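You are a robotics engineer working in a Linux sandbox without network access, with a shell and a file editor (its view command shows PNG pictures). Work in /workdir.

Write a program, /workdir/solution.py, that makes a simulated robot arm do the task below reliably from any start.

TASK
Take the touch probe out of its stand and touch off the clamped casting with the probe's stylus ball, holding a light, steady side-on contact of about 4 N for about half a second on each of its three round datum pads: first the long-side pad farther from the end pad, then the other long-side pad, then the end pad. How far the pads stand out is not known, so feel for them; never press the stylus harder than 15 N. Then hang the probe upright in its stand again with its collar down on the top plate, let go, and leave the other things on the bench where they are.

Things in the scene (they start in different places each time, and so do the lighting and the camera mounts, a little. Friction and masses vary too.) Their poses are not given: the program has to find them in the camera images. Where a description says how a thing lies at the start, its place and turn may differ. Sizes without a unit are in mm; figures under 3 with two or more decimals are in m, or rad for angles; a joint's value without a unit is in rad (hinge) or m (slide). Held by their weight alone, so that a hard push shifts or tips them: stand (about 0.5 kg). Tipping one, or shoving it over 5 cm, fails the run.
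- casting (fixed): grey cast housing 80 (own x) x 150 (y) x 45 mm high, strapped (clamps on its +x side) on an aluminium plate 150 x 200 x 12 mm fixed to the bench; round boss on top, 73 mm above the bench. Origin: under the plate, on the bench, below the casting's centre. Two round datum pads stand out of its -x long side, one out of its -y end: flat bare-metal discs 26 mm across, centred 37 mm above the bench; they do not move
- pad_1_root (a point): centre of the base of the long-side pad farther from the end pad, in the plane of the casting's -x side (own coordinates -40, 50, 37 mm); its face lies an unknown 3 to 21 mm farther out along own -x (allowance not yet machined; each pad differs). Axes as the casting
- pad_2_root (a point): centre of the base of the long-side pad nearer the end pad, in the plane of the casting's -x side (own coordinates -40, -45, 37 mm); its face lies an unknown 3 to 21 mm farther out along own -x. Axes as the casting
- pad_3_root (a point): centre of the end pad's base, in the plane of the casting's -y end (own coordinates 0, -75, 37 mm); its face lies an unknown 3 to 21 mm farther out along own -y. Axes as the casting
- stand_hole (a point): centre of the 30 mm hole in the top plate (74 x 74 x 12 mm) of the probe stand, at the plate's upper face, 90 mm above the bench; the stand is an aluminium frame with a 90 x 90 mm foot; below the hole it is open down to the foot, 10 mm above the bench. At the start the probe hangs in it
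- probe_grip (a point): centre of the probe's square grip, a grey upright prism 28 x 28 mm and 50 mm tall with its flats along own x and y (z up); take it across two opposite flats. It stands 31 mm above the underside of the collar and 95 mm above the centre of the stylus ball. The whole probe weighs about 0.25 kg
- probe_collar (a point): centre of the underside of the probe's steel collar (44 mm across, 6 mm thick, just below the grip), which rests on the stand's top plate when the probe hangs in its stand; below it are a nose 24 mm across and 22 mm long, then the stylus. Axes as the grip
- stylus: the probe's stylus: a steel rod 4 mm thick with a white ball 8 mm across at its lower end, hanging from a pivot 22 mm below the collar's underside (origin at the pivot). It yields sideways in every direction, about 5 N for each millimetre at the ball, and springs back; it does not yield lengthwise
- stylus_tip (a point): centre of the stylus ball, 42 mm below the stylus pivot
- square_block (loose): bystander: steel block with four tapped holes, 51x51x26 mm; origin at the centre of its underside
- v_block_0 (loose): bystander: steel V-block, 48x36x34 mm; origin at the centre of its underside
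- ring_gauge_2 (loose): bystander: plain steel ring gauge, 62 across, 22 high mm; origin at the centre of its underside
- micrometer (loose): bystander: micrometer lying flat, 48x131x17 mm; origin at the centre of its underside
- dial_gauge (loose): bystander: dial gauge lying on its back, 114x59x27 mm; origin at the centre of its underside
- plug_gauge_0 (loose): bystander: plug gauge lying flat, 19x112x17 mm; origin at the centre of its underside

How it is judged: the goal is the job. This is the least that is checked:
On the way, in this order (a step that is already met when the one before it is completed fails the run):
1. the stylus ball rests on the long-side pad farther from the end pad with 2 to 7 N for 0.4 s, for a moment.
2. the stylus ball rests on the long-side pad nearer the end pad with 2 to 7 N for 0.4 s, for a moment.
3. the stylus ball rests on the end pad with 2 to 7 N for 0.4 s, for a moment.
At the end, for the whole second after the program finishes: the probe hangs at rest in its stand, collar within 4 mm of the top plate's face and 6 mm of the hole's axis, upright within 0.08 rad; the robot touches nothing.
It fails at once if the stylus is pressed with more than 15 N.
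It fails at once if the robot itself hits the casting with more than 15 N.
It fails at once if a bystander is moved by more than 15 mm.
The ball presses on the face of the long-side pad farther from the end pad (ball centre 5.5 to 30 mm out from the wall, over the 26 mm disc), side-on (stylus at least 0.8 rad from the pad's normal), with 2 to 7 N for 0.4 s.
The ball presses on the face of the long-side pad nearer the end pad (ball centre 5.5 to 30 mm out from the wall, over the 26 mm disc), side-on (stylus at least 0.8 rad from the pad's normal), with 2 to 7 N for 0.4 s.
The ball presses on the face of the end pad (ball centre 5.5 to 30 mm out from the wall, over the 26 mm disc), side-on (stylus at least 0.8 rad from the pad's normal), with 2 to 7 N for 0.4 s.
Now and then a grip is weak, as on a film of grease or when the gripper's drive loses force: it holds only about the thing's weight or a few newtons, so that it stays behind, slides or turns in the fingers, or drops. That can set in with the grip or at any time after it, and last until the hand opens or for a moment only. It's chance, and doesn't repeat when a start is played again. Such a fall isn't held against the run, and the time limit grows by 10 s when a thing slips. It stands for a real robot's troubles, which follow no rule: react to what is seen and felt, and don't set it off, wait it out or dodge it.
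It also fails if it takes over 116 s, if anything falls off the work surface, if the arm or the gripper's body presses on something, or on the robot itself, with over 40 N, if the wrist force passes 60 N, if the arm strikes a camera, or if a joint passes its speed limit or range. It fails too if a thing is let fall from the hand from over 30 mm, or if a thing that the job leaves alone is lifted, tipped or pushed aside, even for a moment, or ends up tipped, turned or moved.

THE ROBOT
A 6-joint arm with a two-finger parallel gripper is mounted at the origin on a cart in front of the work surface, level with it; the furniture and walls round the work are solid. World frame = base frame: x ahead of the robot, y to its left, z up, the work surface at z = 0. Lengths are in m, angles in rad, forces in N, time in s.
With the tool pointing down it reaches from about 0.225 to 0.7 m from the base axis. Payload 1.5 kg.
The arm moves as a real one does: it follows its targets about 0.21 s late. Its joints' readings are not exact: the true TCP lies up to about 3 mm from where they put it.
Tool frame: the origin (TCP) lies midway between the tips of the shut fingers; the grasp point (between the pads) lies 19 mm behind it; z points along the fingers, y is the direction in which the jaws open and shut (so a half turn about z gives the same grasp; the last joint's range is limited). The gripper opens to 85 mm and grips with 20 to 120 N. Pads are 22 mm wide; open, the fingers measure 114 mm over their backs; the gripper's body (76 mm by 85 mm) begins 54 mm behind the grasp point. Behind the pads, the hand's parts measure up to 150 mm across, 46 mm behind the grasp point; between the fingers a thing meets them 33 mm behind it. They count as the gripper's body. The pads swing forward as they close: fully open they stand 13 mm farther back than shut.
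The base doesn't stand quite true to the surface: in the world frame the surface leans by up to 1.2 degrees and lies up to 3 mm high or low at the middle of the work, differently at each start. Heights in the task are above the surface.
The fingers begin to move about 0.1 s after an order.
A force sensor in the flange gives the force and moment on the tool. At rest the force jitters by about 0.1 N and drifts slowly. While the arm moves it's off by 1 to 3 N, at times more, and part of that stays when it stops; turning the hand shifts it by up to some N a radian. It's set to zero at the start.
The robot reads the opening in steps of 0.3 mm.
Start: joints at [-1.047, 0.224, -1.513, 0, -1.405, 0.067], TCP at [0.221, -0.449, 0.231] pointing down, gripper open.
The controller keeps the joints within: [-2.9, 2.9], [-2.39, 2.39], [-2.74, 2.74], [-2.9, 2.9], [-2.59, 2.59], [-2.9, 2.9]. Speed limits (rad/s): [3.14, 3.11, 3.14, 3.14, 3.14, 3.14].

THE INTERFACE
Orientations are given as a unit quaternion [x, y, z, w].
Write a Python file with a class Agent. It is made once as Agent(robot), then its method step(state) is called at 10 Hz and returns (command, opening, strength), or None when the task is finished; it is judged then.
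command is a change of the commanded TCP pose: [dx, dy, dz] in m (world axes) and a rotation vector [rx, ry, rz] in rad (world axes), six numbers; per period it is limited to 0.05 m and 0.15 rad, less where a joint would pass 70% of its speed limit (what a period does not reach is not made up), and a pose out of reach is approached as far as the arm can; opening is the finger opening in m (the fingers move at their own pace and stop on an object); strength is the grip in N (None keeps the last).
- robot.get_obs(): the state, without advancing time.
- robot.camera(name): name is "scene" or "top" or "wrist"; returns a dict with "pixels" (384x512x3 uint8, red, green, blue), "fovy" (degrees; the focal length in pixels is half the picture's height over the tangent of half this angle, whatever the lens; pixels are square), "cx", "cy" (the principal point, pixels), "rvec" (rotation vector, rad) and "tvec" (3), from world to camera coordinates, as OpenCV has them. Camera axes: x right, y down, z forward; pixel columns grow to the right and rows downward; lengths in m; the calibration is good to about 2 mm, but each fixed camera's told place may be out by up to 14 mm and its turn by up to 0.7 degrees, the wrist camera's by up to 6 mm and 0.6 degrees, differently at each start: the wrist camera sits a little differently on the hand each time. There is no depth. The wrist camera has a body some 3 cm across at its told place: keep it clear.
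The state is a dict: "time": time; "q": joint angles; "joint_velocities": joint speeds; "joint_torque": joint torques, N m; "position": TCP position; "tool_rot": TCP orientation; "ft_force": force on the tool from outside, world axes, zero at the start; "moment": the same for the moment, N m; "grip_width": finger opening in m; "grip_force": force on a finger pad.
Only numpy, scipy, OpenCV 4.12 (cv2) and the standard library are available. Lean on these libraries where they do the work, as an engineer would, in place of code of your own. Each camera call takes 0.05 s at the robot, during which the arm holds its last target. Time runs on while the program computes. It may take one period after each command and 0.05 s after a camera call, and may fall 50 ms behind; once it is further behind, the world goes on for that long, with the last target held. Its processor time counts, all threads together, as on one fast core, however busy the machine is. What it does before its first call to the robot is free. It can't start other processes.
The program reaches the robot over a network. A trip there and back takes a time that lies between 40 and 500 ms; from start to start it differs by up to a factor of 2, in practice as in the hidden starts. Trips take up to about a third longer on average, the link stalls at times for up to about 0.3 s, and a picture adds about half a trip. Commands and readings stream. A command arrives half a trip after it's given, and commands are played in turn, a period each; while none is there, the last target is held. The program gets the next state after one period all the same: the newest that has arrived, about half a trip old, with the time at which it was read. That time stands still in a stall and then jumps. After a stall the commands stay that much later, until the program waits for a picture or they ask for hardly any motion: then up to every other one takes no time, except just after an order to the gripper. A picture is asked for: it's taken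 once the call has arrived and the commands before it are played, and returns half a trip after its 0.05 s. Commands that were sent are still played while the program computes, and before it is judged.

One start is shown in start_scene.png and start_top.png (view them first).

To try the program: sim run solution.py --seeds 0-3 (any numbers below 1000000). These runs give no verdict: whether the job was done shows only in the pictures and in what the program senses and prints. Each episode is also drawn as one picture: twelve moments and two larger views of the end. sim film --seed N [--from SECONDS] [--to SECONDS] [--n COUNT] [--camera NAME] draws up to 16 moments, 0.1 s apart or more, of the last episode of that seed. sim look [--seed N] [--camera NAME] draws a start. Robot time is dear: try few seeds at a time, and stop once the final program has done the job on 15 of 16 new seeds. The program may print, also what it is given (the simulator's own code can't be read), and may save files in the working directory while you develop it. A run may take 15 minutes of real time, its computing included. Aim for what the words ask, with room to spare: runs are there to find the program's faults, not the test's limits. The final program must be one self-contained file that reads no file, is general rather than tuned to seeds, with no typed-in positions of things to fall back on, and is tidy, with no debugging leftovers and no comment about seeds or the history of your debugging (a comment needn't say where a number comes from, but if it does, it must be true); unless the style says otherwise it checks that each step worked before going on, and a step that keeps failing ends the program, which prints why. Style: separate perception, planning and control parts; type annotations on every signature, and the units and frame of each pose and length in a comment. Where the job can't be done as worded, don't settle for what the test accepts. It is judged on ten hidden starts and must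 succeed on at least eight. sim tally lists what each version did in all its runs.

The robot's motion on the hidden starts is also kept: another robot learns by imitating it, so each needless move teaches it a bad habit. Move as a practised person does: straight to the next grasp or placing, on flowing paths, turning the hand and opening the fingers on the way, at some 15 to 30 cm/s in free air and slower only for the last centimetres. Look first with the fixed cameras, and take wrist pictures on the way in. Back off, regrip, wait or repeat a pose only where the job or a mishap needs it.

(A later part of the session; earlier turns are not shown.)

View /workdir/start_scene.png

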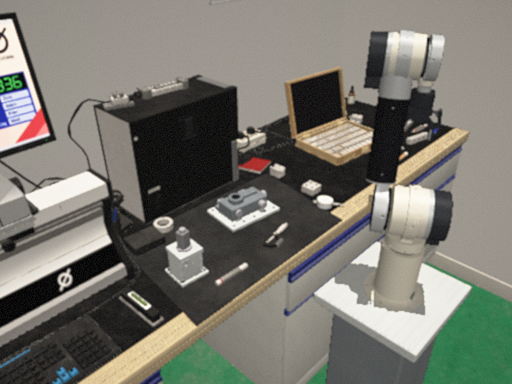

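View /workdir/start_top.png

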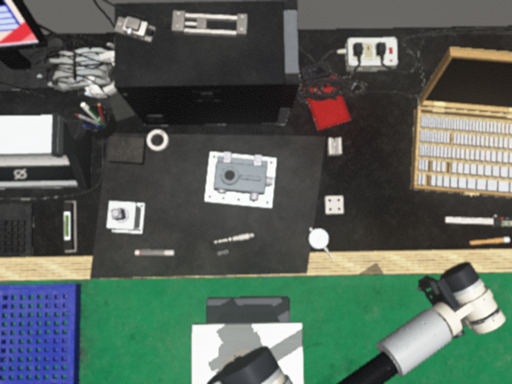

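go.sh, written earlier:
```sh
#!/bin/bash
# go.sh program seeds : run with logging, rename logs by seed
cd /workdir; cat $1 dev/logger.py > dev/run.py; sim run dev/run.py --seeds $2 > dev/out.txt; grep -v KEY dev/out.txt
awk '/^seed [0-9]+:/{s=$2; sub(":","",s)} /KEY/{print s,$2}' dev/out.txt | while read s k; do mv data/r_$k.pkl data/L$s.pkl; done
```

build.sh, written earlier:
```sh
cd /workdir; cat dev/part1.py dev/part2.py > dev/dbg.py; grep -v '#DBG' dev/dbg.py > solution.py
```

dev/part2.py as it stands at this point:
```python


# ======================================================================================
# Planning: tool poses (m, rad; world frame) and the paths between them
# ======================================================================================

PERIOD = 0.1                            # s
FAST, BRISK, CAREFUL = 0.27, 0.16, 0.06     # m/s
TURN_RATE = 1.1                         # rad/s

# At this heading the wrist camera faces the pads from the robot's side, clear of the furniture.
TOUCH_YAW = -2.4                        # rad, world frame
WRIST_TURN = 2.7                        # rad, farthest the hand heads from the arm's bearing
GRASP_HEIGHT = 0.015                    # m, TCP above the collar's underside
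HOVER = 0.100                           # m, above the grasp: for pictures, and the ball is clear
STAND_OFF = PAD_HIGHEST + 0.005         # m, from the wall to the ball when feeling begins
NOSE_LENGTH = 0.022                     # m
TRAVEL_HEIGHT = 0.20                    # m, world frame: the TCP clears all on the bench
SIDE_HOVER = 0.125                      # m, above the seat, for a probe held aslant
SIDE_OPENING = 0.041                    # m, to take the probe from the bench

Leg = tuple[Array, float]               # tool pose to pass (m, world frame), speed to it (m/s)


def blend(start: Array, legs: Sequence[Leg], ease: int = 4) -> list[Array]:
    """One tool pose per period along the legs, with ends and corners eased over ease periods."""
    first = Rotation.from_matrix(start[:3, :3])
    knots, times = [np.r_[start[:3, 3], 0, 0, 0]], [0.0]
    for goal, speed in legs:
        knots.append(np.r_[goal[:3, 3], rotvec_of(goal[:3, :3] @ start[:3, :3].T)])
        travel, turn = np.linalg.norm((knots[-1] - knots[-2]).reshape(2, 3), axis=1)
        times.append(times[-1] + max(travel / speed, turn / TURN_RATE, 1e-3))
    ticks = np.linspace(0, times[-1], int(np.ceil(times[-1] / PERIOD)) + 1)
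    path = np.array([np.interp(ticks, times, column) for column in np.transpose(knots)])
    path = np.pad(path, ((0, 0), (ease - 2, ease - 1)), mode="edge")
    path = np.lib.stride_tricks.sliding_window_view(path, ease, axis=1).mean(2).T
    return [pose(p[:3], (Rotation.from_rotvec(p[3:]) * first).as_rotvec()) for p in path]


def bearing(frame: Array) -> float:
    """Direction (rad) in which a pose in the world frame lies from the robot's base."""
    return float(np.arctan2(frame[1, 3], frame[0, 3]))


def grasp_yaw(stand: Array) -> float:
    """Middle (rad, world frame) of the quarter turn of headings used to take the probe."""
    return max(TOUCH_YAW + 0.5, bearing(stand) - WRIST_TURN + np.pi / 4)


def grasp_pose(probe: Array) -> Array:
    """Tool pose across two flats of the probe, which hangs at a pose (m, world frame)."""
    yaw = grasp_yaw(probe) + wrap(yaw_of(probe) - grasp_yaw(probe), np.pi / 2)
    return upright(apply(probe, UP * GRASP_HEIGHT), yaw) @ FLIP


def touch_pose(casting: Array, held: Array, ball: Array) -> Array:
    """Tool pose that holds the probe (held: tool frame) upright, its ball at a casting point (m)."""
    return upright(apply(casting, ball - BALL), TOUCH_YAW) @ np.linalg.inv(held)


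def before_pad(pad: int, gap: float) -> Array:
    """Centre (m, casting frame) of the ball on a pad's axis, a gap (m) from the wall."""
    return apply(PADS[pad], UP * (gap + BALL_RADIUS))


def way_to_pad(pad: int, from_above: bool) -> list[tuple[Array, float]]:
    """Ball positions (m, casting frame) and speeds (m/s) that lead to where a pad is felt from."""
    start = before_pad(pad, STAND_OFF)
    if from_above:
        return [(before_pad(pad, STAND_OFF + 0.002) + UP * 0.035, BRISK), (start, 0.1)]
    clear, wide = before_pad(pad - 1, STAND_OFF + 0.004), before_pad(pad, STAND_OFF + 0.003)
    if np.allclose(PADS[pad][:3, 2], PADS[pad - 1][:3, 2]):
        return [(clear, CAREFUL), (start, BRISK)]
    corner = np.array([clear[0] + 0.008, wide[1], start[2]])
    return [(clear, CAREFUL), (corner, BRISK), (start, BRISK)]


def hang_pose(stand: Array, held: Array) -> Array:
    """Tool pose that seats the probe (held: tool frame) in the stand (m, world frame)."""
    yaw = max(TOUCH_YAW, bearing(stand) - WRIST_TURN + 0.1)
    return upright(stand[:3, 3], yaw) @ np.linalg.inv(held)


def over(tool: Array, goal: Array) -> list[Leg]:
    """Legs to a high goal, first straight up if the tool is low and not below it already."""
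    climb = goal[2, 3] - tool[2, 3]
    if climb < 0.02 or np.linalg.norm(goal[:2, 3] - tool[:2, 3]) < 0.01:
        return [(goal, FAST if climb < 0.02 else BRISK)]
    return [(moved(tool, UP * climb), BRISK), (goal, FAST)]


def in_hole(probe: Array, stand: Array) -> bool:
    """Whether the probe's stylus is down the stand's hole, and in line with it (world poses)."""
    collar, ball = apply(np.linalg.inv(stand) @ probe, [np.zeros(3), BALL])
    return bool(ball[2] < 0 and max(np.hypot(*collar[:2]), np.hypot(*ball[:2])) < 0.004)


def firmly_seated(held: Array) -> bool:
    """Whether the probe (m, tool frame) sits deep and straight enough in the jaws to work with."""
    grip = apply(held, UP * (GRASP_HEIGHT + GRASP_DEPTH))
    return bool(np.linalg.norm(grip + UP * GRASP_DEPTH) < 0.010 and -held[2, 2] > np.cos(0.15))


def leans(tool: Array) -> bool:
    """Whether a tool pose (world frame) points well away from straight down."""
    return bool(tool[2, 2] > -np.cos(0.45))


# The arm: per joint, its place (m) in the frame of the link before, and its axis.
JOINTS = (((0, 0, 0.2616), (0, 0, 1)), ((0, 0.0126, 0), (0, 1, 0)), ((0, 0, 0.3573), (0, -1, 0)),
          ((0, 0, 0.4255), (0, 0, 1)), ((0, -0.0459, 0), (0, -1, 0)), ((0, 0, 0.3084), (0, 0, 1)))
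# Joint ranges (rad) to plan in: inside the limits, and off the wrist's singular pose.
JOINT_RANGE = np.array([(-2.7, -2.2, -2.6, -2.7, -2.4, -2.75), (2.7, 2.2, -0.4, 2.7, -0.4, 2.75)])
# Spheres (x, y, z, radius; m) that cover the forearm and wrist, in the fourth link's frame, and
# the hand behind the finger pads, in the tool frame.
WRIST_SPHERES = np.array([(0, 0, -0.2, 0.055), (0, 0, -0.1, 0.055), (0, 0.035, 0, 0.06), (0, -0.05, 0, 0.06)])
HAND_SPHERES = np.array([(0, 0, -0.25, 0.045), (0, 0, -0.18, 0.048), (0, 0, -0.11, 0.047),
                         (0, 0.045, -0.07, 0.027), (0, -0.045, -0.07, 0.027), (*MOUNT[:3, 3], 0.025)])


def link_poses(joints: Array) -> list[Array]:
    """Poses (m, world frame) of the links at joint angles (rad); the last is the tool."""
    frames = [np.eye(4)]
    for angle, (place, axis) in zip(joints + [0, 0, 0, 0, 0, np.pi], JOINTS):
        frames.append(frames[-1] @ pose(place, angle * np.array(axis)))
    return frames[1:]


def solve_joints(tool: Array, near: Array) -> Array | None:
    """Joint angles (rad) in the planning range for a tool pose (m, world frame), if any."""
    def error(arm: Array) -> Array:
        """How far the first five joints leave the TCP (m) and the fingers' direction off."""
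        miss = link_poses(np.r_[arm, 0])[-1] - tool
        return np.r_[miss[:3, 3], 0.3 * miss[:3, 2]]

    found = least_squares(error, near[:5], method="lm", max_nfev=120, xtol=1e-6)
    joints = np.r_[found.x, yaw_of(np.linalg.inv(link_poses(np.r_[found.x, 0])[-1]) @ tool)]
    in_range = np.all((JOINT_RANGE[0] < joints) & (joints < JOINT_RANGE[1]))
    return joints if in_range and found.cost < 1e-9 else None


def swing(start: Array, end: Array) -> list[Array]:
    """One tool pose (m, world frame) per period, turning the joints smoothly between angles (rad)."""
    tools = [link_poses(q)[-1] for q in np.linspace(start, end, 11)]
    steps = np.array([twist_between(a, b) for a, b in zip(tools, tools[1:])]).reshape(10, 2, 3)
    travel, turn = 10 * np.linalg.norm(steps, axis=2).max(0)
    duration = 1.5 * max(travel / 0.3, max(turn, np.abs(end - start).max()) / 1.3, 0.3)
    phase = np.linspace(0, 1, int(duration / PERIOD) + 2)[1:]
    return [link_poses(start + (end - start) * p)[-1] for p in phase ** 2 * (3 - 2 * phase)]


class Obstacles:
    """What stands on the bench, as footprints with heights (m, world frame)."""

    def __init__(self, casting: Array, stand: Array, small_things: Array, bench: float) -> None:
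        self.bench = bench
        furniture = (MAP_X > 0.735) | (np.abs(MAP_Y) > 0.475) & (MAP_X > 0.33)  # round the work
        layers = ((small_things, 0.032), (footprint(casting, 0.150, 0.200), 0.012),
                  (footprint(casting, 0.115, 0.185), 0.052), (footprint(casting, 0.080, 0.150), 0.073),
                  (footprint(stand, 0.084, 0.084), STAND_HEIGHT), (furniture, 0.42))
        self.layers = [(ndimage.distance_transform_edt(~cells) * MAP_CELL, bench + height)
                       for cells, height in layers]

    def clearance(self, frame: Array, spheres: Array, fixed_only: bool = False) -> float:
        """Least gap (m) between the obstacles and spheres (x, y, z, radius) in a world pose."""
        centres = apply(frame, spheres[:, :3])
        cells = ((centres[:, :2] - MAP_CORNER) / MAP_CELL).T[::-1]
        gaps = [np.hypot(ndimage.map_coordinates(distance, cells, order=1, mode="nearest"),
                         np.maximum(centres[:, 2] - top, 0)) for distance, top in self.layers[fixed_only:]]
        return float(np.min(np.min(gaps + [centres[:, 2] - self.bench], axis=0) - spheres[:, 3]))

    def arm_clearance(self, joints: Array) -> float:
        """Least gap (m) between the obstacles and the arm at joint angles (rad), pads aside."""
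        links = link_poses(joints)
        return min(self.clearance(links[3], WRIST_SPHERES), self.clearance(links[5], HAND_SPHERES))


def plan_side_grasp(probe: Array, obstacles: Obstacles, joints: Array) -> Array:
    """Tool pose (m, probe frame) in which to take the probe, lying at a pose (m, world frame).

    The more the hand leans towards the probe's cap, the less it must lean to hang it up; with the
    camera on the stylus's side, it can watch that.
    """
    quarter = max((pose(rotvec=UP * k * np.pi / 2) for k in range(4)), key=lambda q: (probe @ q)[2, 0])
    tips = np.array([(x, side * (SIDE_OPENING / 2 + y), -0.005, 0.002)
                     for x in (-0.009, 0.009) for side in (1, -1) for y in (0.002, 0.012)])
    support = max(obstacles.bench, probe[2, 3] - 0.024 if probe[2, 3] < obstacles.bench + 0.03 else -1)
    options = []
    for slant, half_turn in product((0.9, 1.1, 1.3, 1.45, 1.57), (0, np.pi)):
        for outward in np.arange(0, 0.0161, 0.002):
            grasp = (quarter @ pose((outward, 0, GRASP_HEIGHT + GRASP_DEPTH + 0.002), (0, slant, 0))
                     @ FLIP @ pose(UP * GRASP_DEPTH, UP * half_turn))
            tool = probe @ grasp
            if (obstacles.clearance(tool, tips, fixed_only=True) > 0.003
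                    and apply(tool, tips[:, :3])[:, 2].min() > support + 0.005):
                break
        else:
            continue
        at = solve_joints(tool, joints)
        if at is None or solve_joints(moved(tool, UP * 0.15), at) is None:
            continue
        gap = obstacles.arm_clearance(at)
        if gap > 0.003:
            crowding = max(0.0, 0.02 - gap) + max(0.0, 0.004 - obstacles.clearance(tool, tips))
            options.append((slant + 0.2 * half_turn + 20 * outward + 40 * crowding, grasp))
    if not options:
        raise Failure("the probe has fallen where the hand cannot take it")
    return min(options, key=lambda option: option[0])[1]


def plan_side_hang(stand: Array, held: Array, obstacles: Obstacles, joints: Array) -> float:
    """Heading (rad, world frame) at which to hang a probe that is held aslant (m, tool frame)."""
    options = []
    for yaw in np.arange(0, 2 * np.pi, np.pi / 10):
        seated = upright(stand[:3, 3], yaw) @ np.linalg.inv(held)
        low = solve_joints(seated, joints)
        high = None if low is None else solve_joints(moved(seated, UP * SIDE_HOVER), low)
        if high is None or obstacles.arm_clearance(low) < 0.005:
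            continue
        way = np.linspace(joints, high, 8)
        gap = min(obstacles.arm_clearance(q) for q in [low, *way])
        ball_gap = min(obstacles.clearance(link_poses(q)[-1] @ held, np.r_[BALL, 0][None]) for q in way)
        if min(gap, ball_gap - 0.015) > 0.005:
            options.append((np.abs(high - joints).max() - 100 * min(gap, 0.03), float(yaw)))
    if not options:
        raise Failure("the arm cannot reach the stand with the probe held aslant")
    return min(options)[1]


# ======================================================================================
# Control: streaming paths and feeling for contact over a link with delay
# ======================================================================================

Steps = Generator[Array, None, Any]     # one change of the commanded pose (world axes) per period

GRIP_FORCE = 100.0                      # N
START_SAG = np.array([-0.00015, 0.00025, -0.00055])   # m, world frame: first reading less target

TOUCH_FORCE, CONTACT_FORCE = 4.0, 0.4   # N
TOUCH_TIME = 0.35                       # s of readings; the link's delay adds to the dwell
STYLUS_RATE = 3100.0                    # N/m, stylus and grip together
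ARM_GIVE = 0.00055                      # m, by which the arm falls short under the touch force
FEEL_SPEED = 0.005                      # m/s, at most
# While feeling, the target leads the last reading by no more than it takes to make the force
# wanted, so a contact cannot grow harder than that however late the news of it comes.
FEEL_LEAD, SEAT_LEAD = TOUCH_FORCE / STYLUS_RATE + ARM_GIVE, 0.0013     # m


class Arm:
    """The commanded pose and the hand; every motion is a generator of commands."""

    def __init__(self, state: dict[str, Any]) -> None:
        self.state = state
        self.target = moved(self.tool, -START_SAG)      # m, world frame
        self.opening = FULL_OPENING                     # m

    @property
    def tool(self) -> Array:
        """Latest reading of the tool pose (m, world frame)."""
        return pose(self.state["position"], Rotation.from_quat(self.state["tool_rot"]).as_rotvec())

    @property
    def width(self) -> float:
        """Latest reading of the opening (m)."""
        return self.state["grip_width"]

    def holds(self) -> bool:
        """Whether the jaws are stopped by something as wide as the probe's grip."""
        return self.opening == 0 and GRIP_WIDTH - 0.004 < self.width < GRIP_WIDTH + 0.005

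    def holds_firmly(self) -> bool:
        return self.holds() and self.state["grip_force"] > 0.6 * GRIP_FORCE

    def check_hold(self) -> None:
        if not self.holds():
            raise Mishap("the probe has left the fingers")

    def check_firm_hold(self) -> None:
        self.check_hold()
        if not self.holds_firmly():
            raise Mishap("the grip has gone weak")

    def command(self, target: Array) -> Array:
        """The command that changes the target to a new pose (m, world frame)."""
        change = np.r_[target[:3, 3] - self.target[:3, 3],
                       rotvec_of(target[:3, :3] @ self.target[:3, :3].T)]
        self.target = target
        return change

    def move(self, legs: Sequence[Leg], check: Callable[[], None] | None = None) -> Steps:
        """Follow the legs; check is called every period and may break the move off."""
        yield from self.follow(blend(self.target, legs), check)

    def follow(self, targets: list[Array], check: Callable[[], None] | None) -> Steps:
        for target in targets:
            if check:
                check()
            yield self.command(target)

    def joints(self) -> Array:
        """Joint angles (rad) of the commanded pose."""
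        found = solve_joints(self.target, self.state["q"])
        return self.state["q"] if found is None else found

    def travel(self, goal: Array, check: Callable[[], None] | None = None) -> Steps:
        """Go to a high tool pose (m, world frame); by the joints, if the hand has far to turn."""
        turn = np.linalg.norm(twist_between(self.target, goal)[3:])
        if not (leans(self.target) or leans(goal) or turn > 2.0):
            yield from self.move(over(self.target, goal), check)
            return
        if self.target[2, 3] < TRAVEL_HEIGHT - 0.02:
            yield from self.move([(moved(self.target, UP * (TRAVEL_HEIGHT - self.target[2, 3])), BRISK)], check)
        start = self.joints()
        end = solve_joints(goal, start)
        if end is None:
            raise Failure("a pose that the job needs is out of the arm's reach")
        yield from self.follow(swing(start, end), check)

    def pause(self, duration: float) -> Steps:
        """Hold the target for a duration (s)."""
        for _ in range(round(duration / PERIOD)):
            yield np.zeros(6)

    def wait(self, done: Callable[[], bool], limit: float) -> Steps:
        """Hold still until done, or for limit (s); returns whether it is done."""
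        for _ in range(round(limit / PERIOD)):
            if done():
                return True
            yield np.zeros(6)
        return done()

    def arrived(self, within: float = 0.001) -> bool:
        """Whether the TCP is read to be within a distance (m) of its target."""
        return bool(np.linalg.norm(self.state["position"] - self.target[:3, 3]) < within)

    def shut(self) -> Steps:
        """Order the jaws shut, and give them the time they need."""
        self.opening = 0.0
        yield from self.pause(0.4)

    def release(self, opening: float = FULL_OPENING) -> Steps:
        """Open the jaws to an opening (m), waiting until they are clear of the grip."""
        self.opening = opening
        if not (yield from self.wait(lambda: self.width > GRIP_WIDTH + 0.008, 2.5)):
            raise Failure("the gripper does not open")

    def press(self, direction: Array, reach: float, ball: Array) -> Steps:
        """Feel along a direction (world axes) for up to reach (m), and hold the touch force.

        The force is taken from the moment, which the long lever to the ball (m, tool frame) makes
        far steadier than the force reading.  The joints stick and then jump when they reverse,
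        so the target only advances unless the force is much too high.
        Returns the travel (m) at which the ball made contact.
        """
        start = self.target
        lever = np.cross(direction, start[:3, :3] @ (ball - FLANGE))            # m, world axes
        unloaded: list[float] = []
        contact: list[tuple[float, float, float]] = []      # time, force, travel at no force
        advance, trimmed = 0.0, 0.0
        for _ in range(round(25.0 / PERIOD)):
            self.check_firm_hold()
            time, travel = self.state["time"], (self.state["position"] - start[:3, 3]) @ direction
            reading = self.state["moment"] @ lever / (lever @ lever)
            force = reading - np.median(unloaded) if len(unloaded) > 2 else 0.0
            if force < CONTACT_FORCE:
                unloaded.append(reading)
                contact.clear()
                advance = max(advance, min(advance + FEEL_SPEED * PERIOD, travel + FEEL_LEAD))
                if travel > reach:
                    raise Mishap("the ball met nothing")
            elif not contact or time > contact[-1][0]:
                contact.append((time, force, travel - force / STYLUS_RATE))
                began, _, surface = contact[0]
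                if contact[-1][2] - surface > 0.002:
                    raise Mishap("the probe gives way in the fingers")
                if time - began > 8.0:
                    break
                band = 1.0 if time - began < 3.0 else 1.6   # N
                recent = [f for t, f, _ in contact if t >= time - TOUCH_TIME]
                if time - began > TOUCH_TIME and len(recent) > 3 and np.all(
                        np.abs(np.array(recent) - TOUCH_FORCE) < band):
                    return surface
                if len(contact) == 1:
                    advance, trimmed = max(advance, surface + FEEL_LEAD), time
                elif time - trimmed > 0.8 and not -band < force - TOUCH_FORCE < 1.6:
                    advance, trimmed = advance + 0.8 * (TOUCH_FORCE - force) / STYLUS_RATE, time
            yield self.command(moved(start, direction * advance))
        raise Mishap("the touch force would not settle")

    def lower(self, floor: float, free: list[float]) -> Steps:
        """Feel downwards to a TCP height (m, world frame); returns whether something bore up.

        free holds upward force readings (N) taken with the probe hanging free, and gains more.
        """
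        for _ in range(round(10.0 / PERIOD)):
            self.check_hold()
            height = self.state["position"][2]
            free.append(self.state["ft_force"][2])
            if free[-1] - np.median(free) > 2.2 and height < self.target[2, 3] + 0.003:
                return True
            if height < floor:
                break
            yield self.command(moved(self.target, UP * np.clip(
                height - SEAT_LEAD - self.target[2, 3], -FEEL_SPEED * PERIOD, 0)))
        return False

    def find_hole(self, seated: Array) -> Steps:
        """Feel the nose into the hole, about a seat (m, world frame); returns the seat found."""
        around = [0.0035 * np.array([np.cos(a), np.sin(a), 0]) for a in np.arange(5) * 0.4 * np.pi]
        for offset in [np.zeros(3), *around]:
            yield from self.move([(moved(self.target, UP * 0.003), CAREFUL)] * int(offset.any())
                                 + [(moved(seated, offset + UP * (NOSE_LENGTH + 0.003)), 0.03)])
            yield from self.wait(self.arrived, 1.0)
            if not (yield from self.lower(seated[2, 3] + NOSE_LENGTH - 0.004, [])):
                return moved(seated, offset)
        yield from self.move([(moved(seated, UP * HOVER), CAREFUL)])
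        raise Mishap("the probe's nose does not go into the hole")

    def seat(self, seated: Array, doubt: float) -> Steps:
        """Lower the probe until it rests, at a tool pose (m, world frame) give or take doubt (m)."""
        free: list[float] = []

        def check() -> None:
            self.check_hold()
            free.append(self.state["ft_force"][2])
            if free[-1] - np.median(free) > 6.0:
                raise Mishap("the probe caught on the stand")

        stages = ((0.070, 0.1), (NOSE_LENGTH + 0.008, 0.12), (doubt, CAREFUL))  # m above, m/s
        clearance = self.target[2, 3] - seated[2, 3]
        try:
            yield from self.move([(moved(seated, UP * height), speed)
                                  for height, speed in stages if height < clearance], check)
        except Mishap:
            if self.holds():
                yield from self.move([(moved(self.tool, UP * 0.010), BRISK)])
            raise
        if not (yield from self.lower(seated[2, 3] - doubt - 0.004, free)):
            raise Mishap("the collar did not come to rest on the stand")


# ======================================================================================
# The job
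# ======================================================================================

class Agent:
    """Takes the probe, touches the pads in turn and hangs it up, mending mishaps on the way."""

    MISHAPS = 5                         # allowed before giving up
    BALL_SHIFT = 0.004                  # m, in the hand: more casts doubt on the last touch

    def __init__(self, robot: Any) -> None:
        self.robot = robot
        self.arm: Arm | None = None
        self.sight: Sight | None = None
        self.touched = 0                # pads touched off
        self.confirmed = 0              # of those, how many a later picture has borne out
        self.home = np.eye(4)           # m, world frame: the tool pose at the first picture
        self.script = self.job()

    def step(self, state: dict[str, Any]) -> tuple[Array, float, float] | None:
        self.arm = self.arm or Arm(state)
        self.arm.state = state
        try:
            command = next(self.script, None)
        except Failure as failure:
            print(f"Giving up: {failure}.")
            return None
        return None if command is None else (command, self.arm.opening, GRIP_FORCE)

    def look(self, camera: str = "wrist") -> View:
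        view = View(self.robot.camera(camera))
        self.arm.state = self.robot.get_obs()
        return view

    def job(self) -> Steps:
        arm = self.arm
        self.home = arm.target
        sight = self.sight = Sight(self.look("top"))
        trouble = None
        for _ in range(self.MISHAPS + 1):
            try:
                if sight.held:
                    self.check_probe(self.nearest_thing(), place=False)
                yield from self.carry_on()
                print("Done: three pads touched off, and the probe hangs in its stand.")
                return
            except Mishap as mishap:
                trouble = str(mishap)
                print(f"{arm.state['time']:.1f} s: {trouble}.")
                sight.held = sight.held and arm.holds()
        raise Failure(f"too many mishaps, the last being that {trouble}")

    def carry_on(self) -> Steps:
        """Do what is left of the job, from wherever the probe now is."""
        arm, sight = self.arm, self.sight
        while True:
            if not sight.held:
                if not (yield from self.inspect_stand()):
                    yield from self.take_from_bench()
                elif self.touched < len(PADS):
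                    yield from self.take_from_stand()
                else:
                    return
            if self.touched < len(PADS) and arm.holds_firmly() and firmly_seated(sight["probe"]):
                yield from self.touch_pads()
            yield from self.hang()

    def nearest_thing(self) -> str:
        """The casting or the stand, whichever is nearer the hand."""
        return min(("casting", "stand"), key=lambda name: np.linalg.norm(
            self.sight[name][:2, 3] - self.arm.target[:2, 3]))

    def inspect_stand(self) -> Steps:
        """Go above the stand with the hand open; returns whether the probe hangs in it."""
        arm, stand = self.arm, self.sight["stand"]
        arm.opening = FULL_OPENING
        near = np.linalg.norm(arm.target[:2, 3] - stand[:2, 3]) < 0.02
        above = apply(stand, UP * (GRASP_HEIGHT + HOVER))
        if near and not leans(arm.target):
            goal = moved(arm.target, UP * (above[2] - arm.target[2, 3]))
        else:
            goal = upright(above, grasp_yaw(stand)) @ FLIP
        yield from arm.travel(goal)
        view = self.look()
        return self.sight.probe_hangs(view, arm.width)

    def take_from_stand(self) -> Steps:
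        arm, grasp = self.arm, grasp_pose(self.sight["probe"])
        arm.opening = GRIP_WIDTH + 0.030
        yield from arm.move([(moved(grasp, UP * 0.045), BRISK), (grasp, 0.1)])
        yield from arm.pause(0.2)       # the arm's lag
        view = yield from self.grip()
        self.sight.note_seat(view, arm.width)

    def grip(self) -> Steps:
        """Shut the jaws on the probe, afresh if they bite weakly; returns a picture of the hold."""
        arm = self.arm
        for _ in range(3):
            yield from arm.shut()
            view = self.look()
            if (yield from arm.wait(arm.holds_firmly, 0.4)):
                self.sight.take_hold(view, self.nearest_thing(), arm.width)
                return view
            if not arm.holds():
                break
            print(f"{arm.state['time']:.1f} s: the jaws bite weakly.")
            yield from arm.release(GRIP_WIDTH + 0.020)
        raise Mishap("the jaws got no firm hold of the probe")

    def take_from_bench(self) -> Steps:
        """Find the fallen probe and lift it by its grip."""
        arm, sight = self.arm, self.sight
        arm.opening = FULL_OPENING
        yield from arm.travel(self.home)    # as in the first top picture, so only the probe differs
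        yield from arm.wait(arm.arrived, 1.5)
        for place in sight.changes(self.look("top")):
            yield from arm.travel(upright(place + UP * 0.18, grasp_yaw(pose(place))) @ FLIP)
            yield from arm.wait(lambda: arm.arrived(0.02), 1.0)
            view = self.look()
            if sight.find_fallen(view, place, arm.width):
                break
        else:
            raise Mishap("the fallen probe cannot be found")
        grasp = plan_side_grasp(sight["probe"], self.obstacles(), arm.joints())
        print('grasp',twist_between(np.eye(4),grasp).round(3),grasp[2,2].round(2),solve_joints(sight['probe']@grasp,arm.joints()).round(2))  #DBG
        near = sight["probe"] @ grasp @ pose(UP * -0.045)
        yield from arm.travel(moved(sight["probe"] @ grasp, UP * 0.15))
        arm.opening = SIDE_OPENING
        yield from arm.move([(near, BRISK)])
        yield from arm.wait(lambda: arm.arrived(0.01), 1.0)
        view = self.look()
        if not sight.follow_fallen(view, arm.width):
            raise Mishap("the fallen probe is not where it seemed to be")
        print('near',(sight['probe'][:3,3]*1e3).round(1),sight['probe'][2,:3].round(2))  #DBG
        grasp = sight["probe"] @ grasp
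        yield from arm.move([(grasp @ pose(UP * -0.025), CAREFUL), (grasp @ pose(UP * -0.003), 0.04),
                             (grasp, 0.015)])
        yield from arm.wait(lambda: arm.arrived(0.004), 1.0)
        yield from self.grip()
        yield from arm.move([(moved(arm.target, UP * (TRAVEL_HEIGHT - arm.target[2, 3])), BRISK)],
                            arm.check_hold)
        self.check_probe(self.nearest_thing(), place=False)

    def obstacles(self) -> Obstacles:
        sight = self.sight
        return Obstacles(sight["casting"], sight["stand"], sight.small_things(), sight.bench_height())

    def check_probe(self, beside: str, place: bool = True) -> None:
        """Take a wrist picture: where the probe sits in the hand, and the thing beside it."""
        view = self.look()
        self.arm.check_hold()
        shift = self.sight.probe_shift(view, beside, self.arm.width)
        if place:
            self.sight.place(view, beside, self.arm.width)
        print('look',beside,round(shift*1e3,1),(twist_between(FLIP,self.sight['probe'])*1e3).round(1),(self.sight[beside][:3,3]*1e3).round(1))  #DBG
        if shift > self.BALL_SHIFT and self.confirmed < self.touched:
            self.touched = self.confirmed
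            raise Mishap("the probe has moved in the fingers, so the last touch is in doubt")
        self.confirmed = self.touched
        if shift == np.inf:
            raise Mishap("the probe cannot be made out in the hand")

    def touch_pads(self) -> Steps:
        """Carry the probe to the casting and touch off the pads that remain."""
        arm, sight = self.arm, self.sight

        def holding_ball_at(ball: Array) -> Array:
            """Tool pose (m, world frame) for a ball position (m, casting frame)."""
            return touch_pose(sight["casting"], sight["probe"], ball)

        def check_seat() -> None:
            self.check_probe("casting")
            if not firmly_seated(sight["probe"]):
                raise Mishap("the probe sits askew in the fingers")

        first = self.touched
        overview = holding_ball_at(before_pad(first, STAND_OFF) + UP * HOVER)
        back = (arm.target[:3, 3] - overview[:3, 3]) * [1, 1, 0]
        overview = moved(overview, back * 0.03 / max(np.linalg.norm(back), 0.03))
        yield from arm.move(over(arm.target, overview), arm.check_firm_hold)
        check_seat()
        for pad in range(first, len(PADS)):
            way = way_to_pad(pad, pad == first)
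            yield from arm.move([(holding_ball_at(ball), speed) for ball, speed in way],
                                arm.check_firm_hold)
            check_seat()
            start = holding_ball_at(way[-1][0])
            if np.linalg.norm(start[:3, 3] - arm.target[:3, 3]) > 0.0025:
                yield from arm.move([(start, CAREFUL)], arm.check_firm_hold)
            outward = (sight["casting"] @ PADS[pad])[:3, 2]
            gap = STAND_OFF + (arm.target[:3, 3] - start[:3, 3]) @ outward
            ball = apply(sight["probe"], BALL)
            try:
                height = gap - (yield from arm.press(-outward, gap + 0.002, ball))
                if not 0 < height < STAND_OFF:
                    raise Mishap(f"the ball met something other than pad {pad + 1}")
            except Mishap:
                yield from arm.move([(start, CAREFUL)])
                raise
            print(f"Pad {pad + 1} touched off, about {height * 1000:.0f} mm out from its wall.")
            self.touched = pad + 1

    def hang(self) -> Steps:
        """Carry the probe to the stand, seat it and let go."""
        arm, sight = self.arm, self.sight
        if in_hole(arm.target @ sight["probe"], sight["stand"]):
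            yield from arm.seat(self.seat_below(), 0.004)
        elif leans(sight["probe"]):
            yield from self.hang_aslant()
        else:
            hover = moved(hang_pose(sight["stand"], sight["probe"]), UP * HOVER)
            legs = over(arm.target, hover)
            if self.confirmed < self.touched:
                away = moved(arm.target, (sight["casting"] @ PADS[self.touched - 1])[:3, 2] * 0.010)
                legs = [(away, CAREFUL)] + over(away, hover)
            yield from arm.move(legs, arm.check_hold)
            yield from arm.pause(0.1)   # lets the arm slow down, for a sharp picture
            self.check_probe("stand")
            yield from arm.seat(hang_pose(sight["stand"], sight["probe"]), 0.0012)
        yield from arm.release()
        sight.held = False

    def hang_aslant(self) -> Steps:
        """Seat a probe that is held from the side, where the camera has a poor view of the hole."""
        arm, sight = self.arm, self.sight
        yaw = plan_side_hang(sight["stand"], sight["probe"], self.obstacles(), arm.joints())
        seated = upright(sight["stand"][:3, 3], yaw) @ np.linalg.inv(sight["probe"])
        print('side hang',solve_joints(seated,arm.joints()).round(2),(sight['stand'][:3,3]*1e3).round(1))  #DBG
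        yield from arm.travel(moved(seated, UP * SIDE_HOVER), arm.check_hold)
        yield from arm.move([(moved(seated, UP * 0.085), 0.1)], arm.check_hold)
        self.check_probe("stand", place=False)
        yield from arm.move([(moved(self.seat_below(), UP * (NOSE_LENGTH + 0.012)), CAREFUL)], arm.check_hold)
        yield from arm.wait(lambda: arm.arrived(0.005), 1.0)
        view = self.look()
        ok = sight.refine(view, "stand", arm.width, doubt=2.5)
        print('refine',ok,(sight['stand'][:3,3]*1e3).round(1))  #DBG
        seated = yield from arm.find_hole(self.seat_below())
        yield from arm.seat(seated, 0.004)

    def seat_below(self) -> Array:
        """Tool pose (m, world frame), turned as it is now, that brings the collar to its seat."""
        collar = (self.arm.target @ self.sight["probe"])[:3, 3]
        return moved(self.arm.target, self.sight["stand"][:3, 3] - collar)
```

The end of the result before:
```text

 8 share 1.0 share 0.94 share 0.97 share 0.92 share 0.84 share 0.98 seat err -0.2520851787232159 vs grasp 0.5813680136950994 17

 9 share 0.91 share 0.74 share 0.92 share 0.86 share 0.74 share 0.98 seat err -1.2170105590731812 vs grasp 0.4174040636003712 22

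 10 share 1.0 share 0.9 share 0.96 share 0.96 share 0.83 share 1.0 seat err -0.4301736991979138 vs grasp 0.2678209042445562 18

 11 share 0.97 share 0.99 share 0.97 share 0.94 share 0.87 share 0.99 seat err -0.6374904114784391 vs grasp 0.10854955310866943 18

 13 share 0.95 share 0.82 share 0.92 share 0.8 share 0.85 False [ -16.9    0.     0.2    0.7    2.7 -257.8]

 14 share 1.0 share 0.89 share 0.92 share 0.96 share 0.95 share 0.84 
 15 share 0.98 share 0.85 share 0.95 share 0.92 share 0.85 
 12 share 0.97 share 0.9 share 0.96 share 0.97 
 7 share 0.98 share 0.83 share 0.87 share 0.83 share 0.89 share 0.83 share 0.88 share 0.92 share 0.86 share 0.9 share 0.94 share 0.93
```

```bash
cd /workdir; sed -i 's/sight\["probe"\]), 0.0012)/sight["probe"]), 0.001)/' dev/part2.py; sh dev/build.sh; (cat dev/dbg.py dev/drop.py; echo "WHEN=[5,8,12,16,22,28,34,50];LEN=4") > dev/b.py; dev/go.sh dev/b.py 16-19 | grep -v "look "; (cat dev/dbg.py; sed 's/\.0305/.0283/' dev/drop.py; echo "WHEN=[12,22,30,60];LEN=1") > dev/b.py; dev/go.sh dev/b.py 20-21
```

```text
seed 16: ran (35.28 s, 0.29 s of it while the program computed)
  peaks (forces smoothed over 0.04 s; joint_speed as a share of its limit): {'wrist_N': 14.1, 'joint_speed': 0.49}
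  printed:
    share 0.83 4.6 s: the grip has gone weak.
    DROP 8 5.5 [ 0.445 -0.318  0.114]
    Pad 1 touched off, about 19 mm out from its wall.
    Pad 2 touched off, about 20 mm out from its wall.
    Pad 3 touched off, about 15 mm out from its wall.
    Done: three pads touched off, and the probe hangs in its stand.
seed 17: ran (53.76 s, 0.42 s of it while the program computed)
  peaks (forces smoothed over 0.04 s; joint_speed as a share of its limit): {'wrist_N': 13.88, 'joint_speed': 0.25}
  printed:
    DROP 34 10.3 [0.554 0.015 0.12 ]
    11.1 s: the grip has gone weak.
    Pad 1 touched off, about 8 mm out from its wall.
    Pad 2 touched off, about 15 mm out from its wall.
    Pad 3 touched off, about 12 mm out from its wall.
    Done: three pads touched off, and the probe hangs in its stand.
seed 18: ran (38.26 s, 1.57 s of it while the program computed)
  peaks (forces smoothed over 0.04 s; joint_speed as a share of its limit): {'wrist_N': 15.49, 'joint_speed': 0.45}
  printed:
    DROP 50 10.7 [0.55 0.01 0.12]
    11.5 s: the grip has gone weak.
    fallen 0.9663865546218487 [435.1 -33.9  20.6] [-0.98 -0.   -0.18]
    grasp [0.009 0.    0.024 0.    2.242 0.   ] -0.62 [-0.68  0.43 -2.1   1.11 -0.99 -2.39]
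    near [436.  -30.5  20.9] [-0.99  0.01 -0.17]
    side hang [-0.09  0.81 -1.33 -0.74 -1.57 -0.81] [ 492.  -268.1   85.8]
    34.9 s: the probe cannot be made out in the hand.
    35.3 s: the probe cannot be made out in the hand.
    35.8 s: the probe cannot be made out in the hand.
    36.3 s: the probe cannot be made out in the hand.
    36.7 s: the probe cannot be made out in the hand.
    Giving up: too many mishaps, the last being that the probe cannot be made out in the hand.
seed 19: ran (48.24 s, 0.47 s of it while the program computed)
  peaks (forces smoothed over 0.04 s; joint_speed as a share of its limit): {'wrist_N': 15.46, 'joint_speed': 0.48}
  printed:
    7.3 s: the probe sits askew in the fingers.
    DROP 50 11.2 [ 0.442 -0.357  0.11 ]
    Pad 1 touched off, about 17 mm out from its wall.
    Pad 2 touched off, about 10 mm out from its wall.
    Pad 3 touched off, about 17 mm out from its wall.
    Done: three pads touched off, and the probe hangs in its stand.
seed 16 drawn, picture: /workdir/pics/film_30_16.png
seed 17 drawn, picture: /workdir/pics/film_30_17.png
seed 18 drawn, picture: /workdir/pics/film_30_18.png
seed 19 drawn, picture: /workdir/pics/film_30_19.png
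4 run
seed 20: ran (84.35 s, 1.08 s of it while the program computed)
  peaks (forces smoothed over 0.04 s; joint_speed as a share of its limit): {'wrist_N': 46.57, 'joint_speed': 0.39}
  printed:
    share 0.94 DROP 22 8.2 [0.463 0.061 0.218]
    8.9 s: the probe has left the fingers.
    fallen 0.943089430894309 [420.5  33.7  18.9] [-0.99  0.03 -0.16]
    grasp [0.007 0.    0.024 0.    2.242 0.   ] -0.62 [-0.48  0.53 -1.93  0.89 -1.15 -2.46]
    near [419.1  35.8  19.5] [-0.99  0.02 -0.14]
    share 0.98 share 0.81 look casting 0.1 [ 1.970e+01 -3.000e-01 -1.550e+01 -7.700e+00 -8.829e+02 -2.600e+00] [537.3 -20.3   0. ]
    side hang [ 0.21  0.85 -1.12  0.64 -1.79  0.78] [448.3 254.   84.3]
    share 0.74 look stand 0.2 [ 1.960e+01 -3.000e-01 -1.580e+01 -8.100e+00 -8.853e+02 -2.700e+00] [448.3 254.   84.3]
    refine True [446.9 254.8  85.2]
    share 0.98 share 0.98 look casting 0.3 [  0.2   0.4 -16.9   4.1  -3.3   0.7] [538.1 -18.3  -2. ]
    share 0.97 look casting 0.1 [  0.2   0.3 -16.9   4.   -4.4   1.1] [536.9 -18.2  -1.9]
    Pad 1 touched off, about 6 mm out from its wall.
    share 0.98 look casting 0.1 [  0.2   0.3 -17.    4.1  -5.3   1.2] [535.5 -18.2  -1.8]
    Pad 2 touched off, about 16 mm out from its wall.
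    share 0.85 look casting 0.1 [  0.3   0.3 -16.9   4.6  -5.9   1.2] [534.1 -18.2  -1.6]
    Pad 3 touched off, about 9 mm out from its wall.
    share 1.0 look stand 0.1 [  0.2   0.3 -17.1   4.8  -5.4   1.2] [448.1 253.   84.3]
    Done: three pads touched off, and the probe hangs in its stand.
seed 21: ran (89.48 s, 1.13 s of it while the program computed)
  peaks (forces smoothed over 0.04 s; joint_speed as a share of its limit): {'wrist_N': 59.27, 'joint_speed': 0.33}
  printed:
    share 0.99 7.1 s: the grip has gone weak.
    share 0.99 look stand 7.5 [ -0.5  -0.  -24.3  -0.7 -23.8  -0.3] [513.5 306.8  86.3]
    share 0.82 look casting 0.3 [ -0.7  -0.  -24.2  -0.5 -19.9  -0.4] [617.9   6.8  -3.3]
    DROP 30 10.4 [0.562 0.073 0.129]
    11.3 s: the probe has left the fingers.
    fallen 0.8536585365853658 [457.5 115.7  20.1] [-0.99 -0.   -0.14]
    grasp [0.015 0.    0.034 0.    1.692 0.   ] -0.12 [ 0.41  0.21 -2.21 -0.23 -0.49  0.6 ]
    near [457.5 116.7  21. ] [-0.99  0.01 -0.13]
    share 0.79 share 0.81 look stand 0.4 [   33.4     0.      9.1    -1.7 -1432.9    -1.7] [513.6 307.1  86.4]
    side hang [ 0.01  0.82 -1.58  1.49 -1.46  0.74] [513.6 307.1  86.4]
    share 0.52 look stand 0.2 [ 3.3300e+01  0.0000e+00  9.1000e+00 -1.4000e+00 -1.4358e+03 -1.0000e+00] [513.6 307.1  86.4]
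    refine True [512.  307.7  87.1]
    share 1.0 share 0.91 look casting 0.2 [ -0.   -0.1 -16.7  -3.6 -18.5  -0.2] [618.3   7.1  -3.5]
    share 0.94 look casting 0.1 [  0.   -0.1 -16.8  -4.  -19.6  -0.4] [617.3   7.8  -3.2]
    Pad 1 touched off, about 7 mm out from its wall.
    share 0.87 look casting 0.1 [  0.1  -0.2 -16.7  -4.1 -20.2  -0.4] [616.3   8.2  -3.3]
    Pad 2 touched off, about 16 mm out from its wall.
    share 0.86 look casting 0.3 [ -0.1  -0.2 -16.9  -4.1 -19.6  -0.6] [615.2   8.5  -3.2]
    Pad 3 touched off, about 10 mm out from its wall.
    share 0.99 look stand 0.1 [ -0.   -0.2 -17.   -4.7 -20.3  -0.5] [513.7 306.8  86.4]
    Done: three pads touched off, and the probe hangs in its stand.
seed 20 drawn, picture: /workdir/pics/film_32_20.png
seed 21 drawn, picture: /workdir/pics/film_32_21.png
2 run
```

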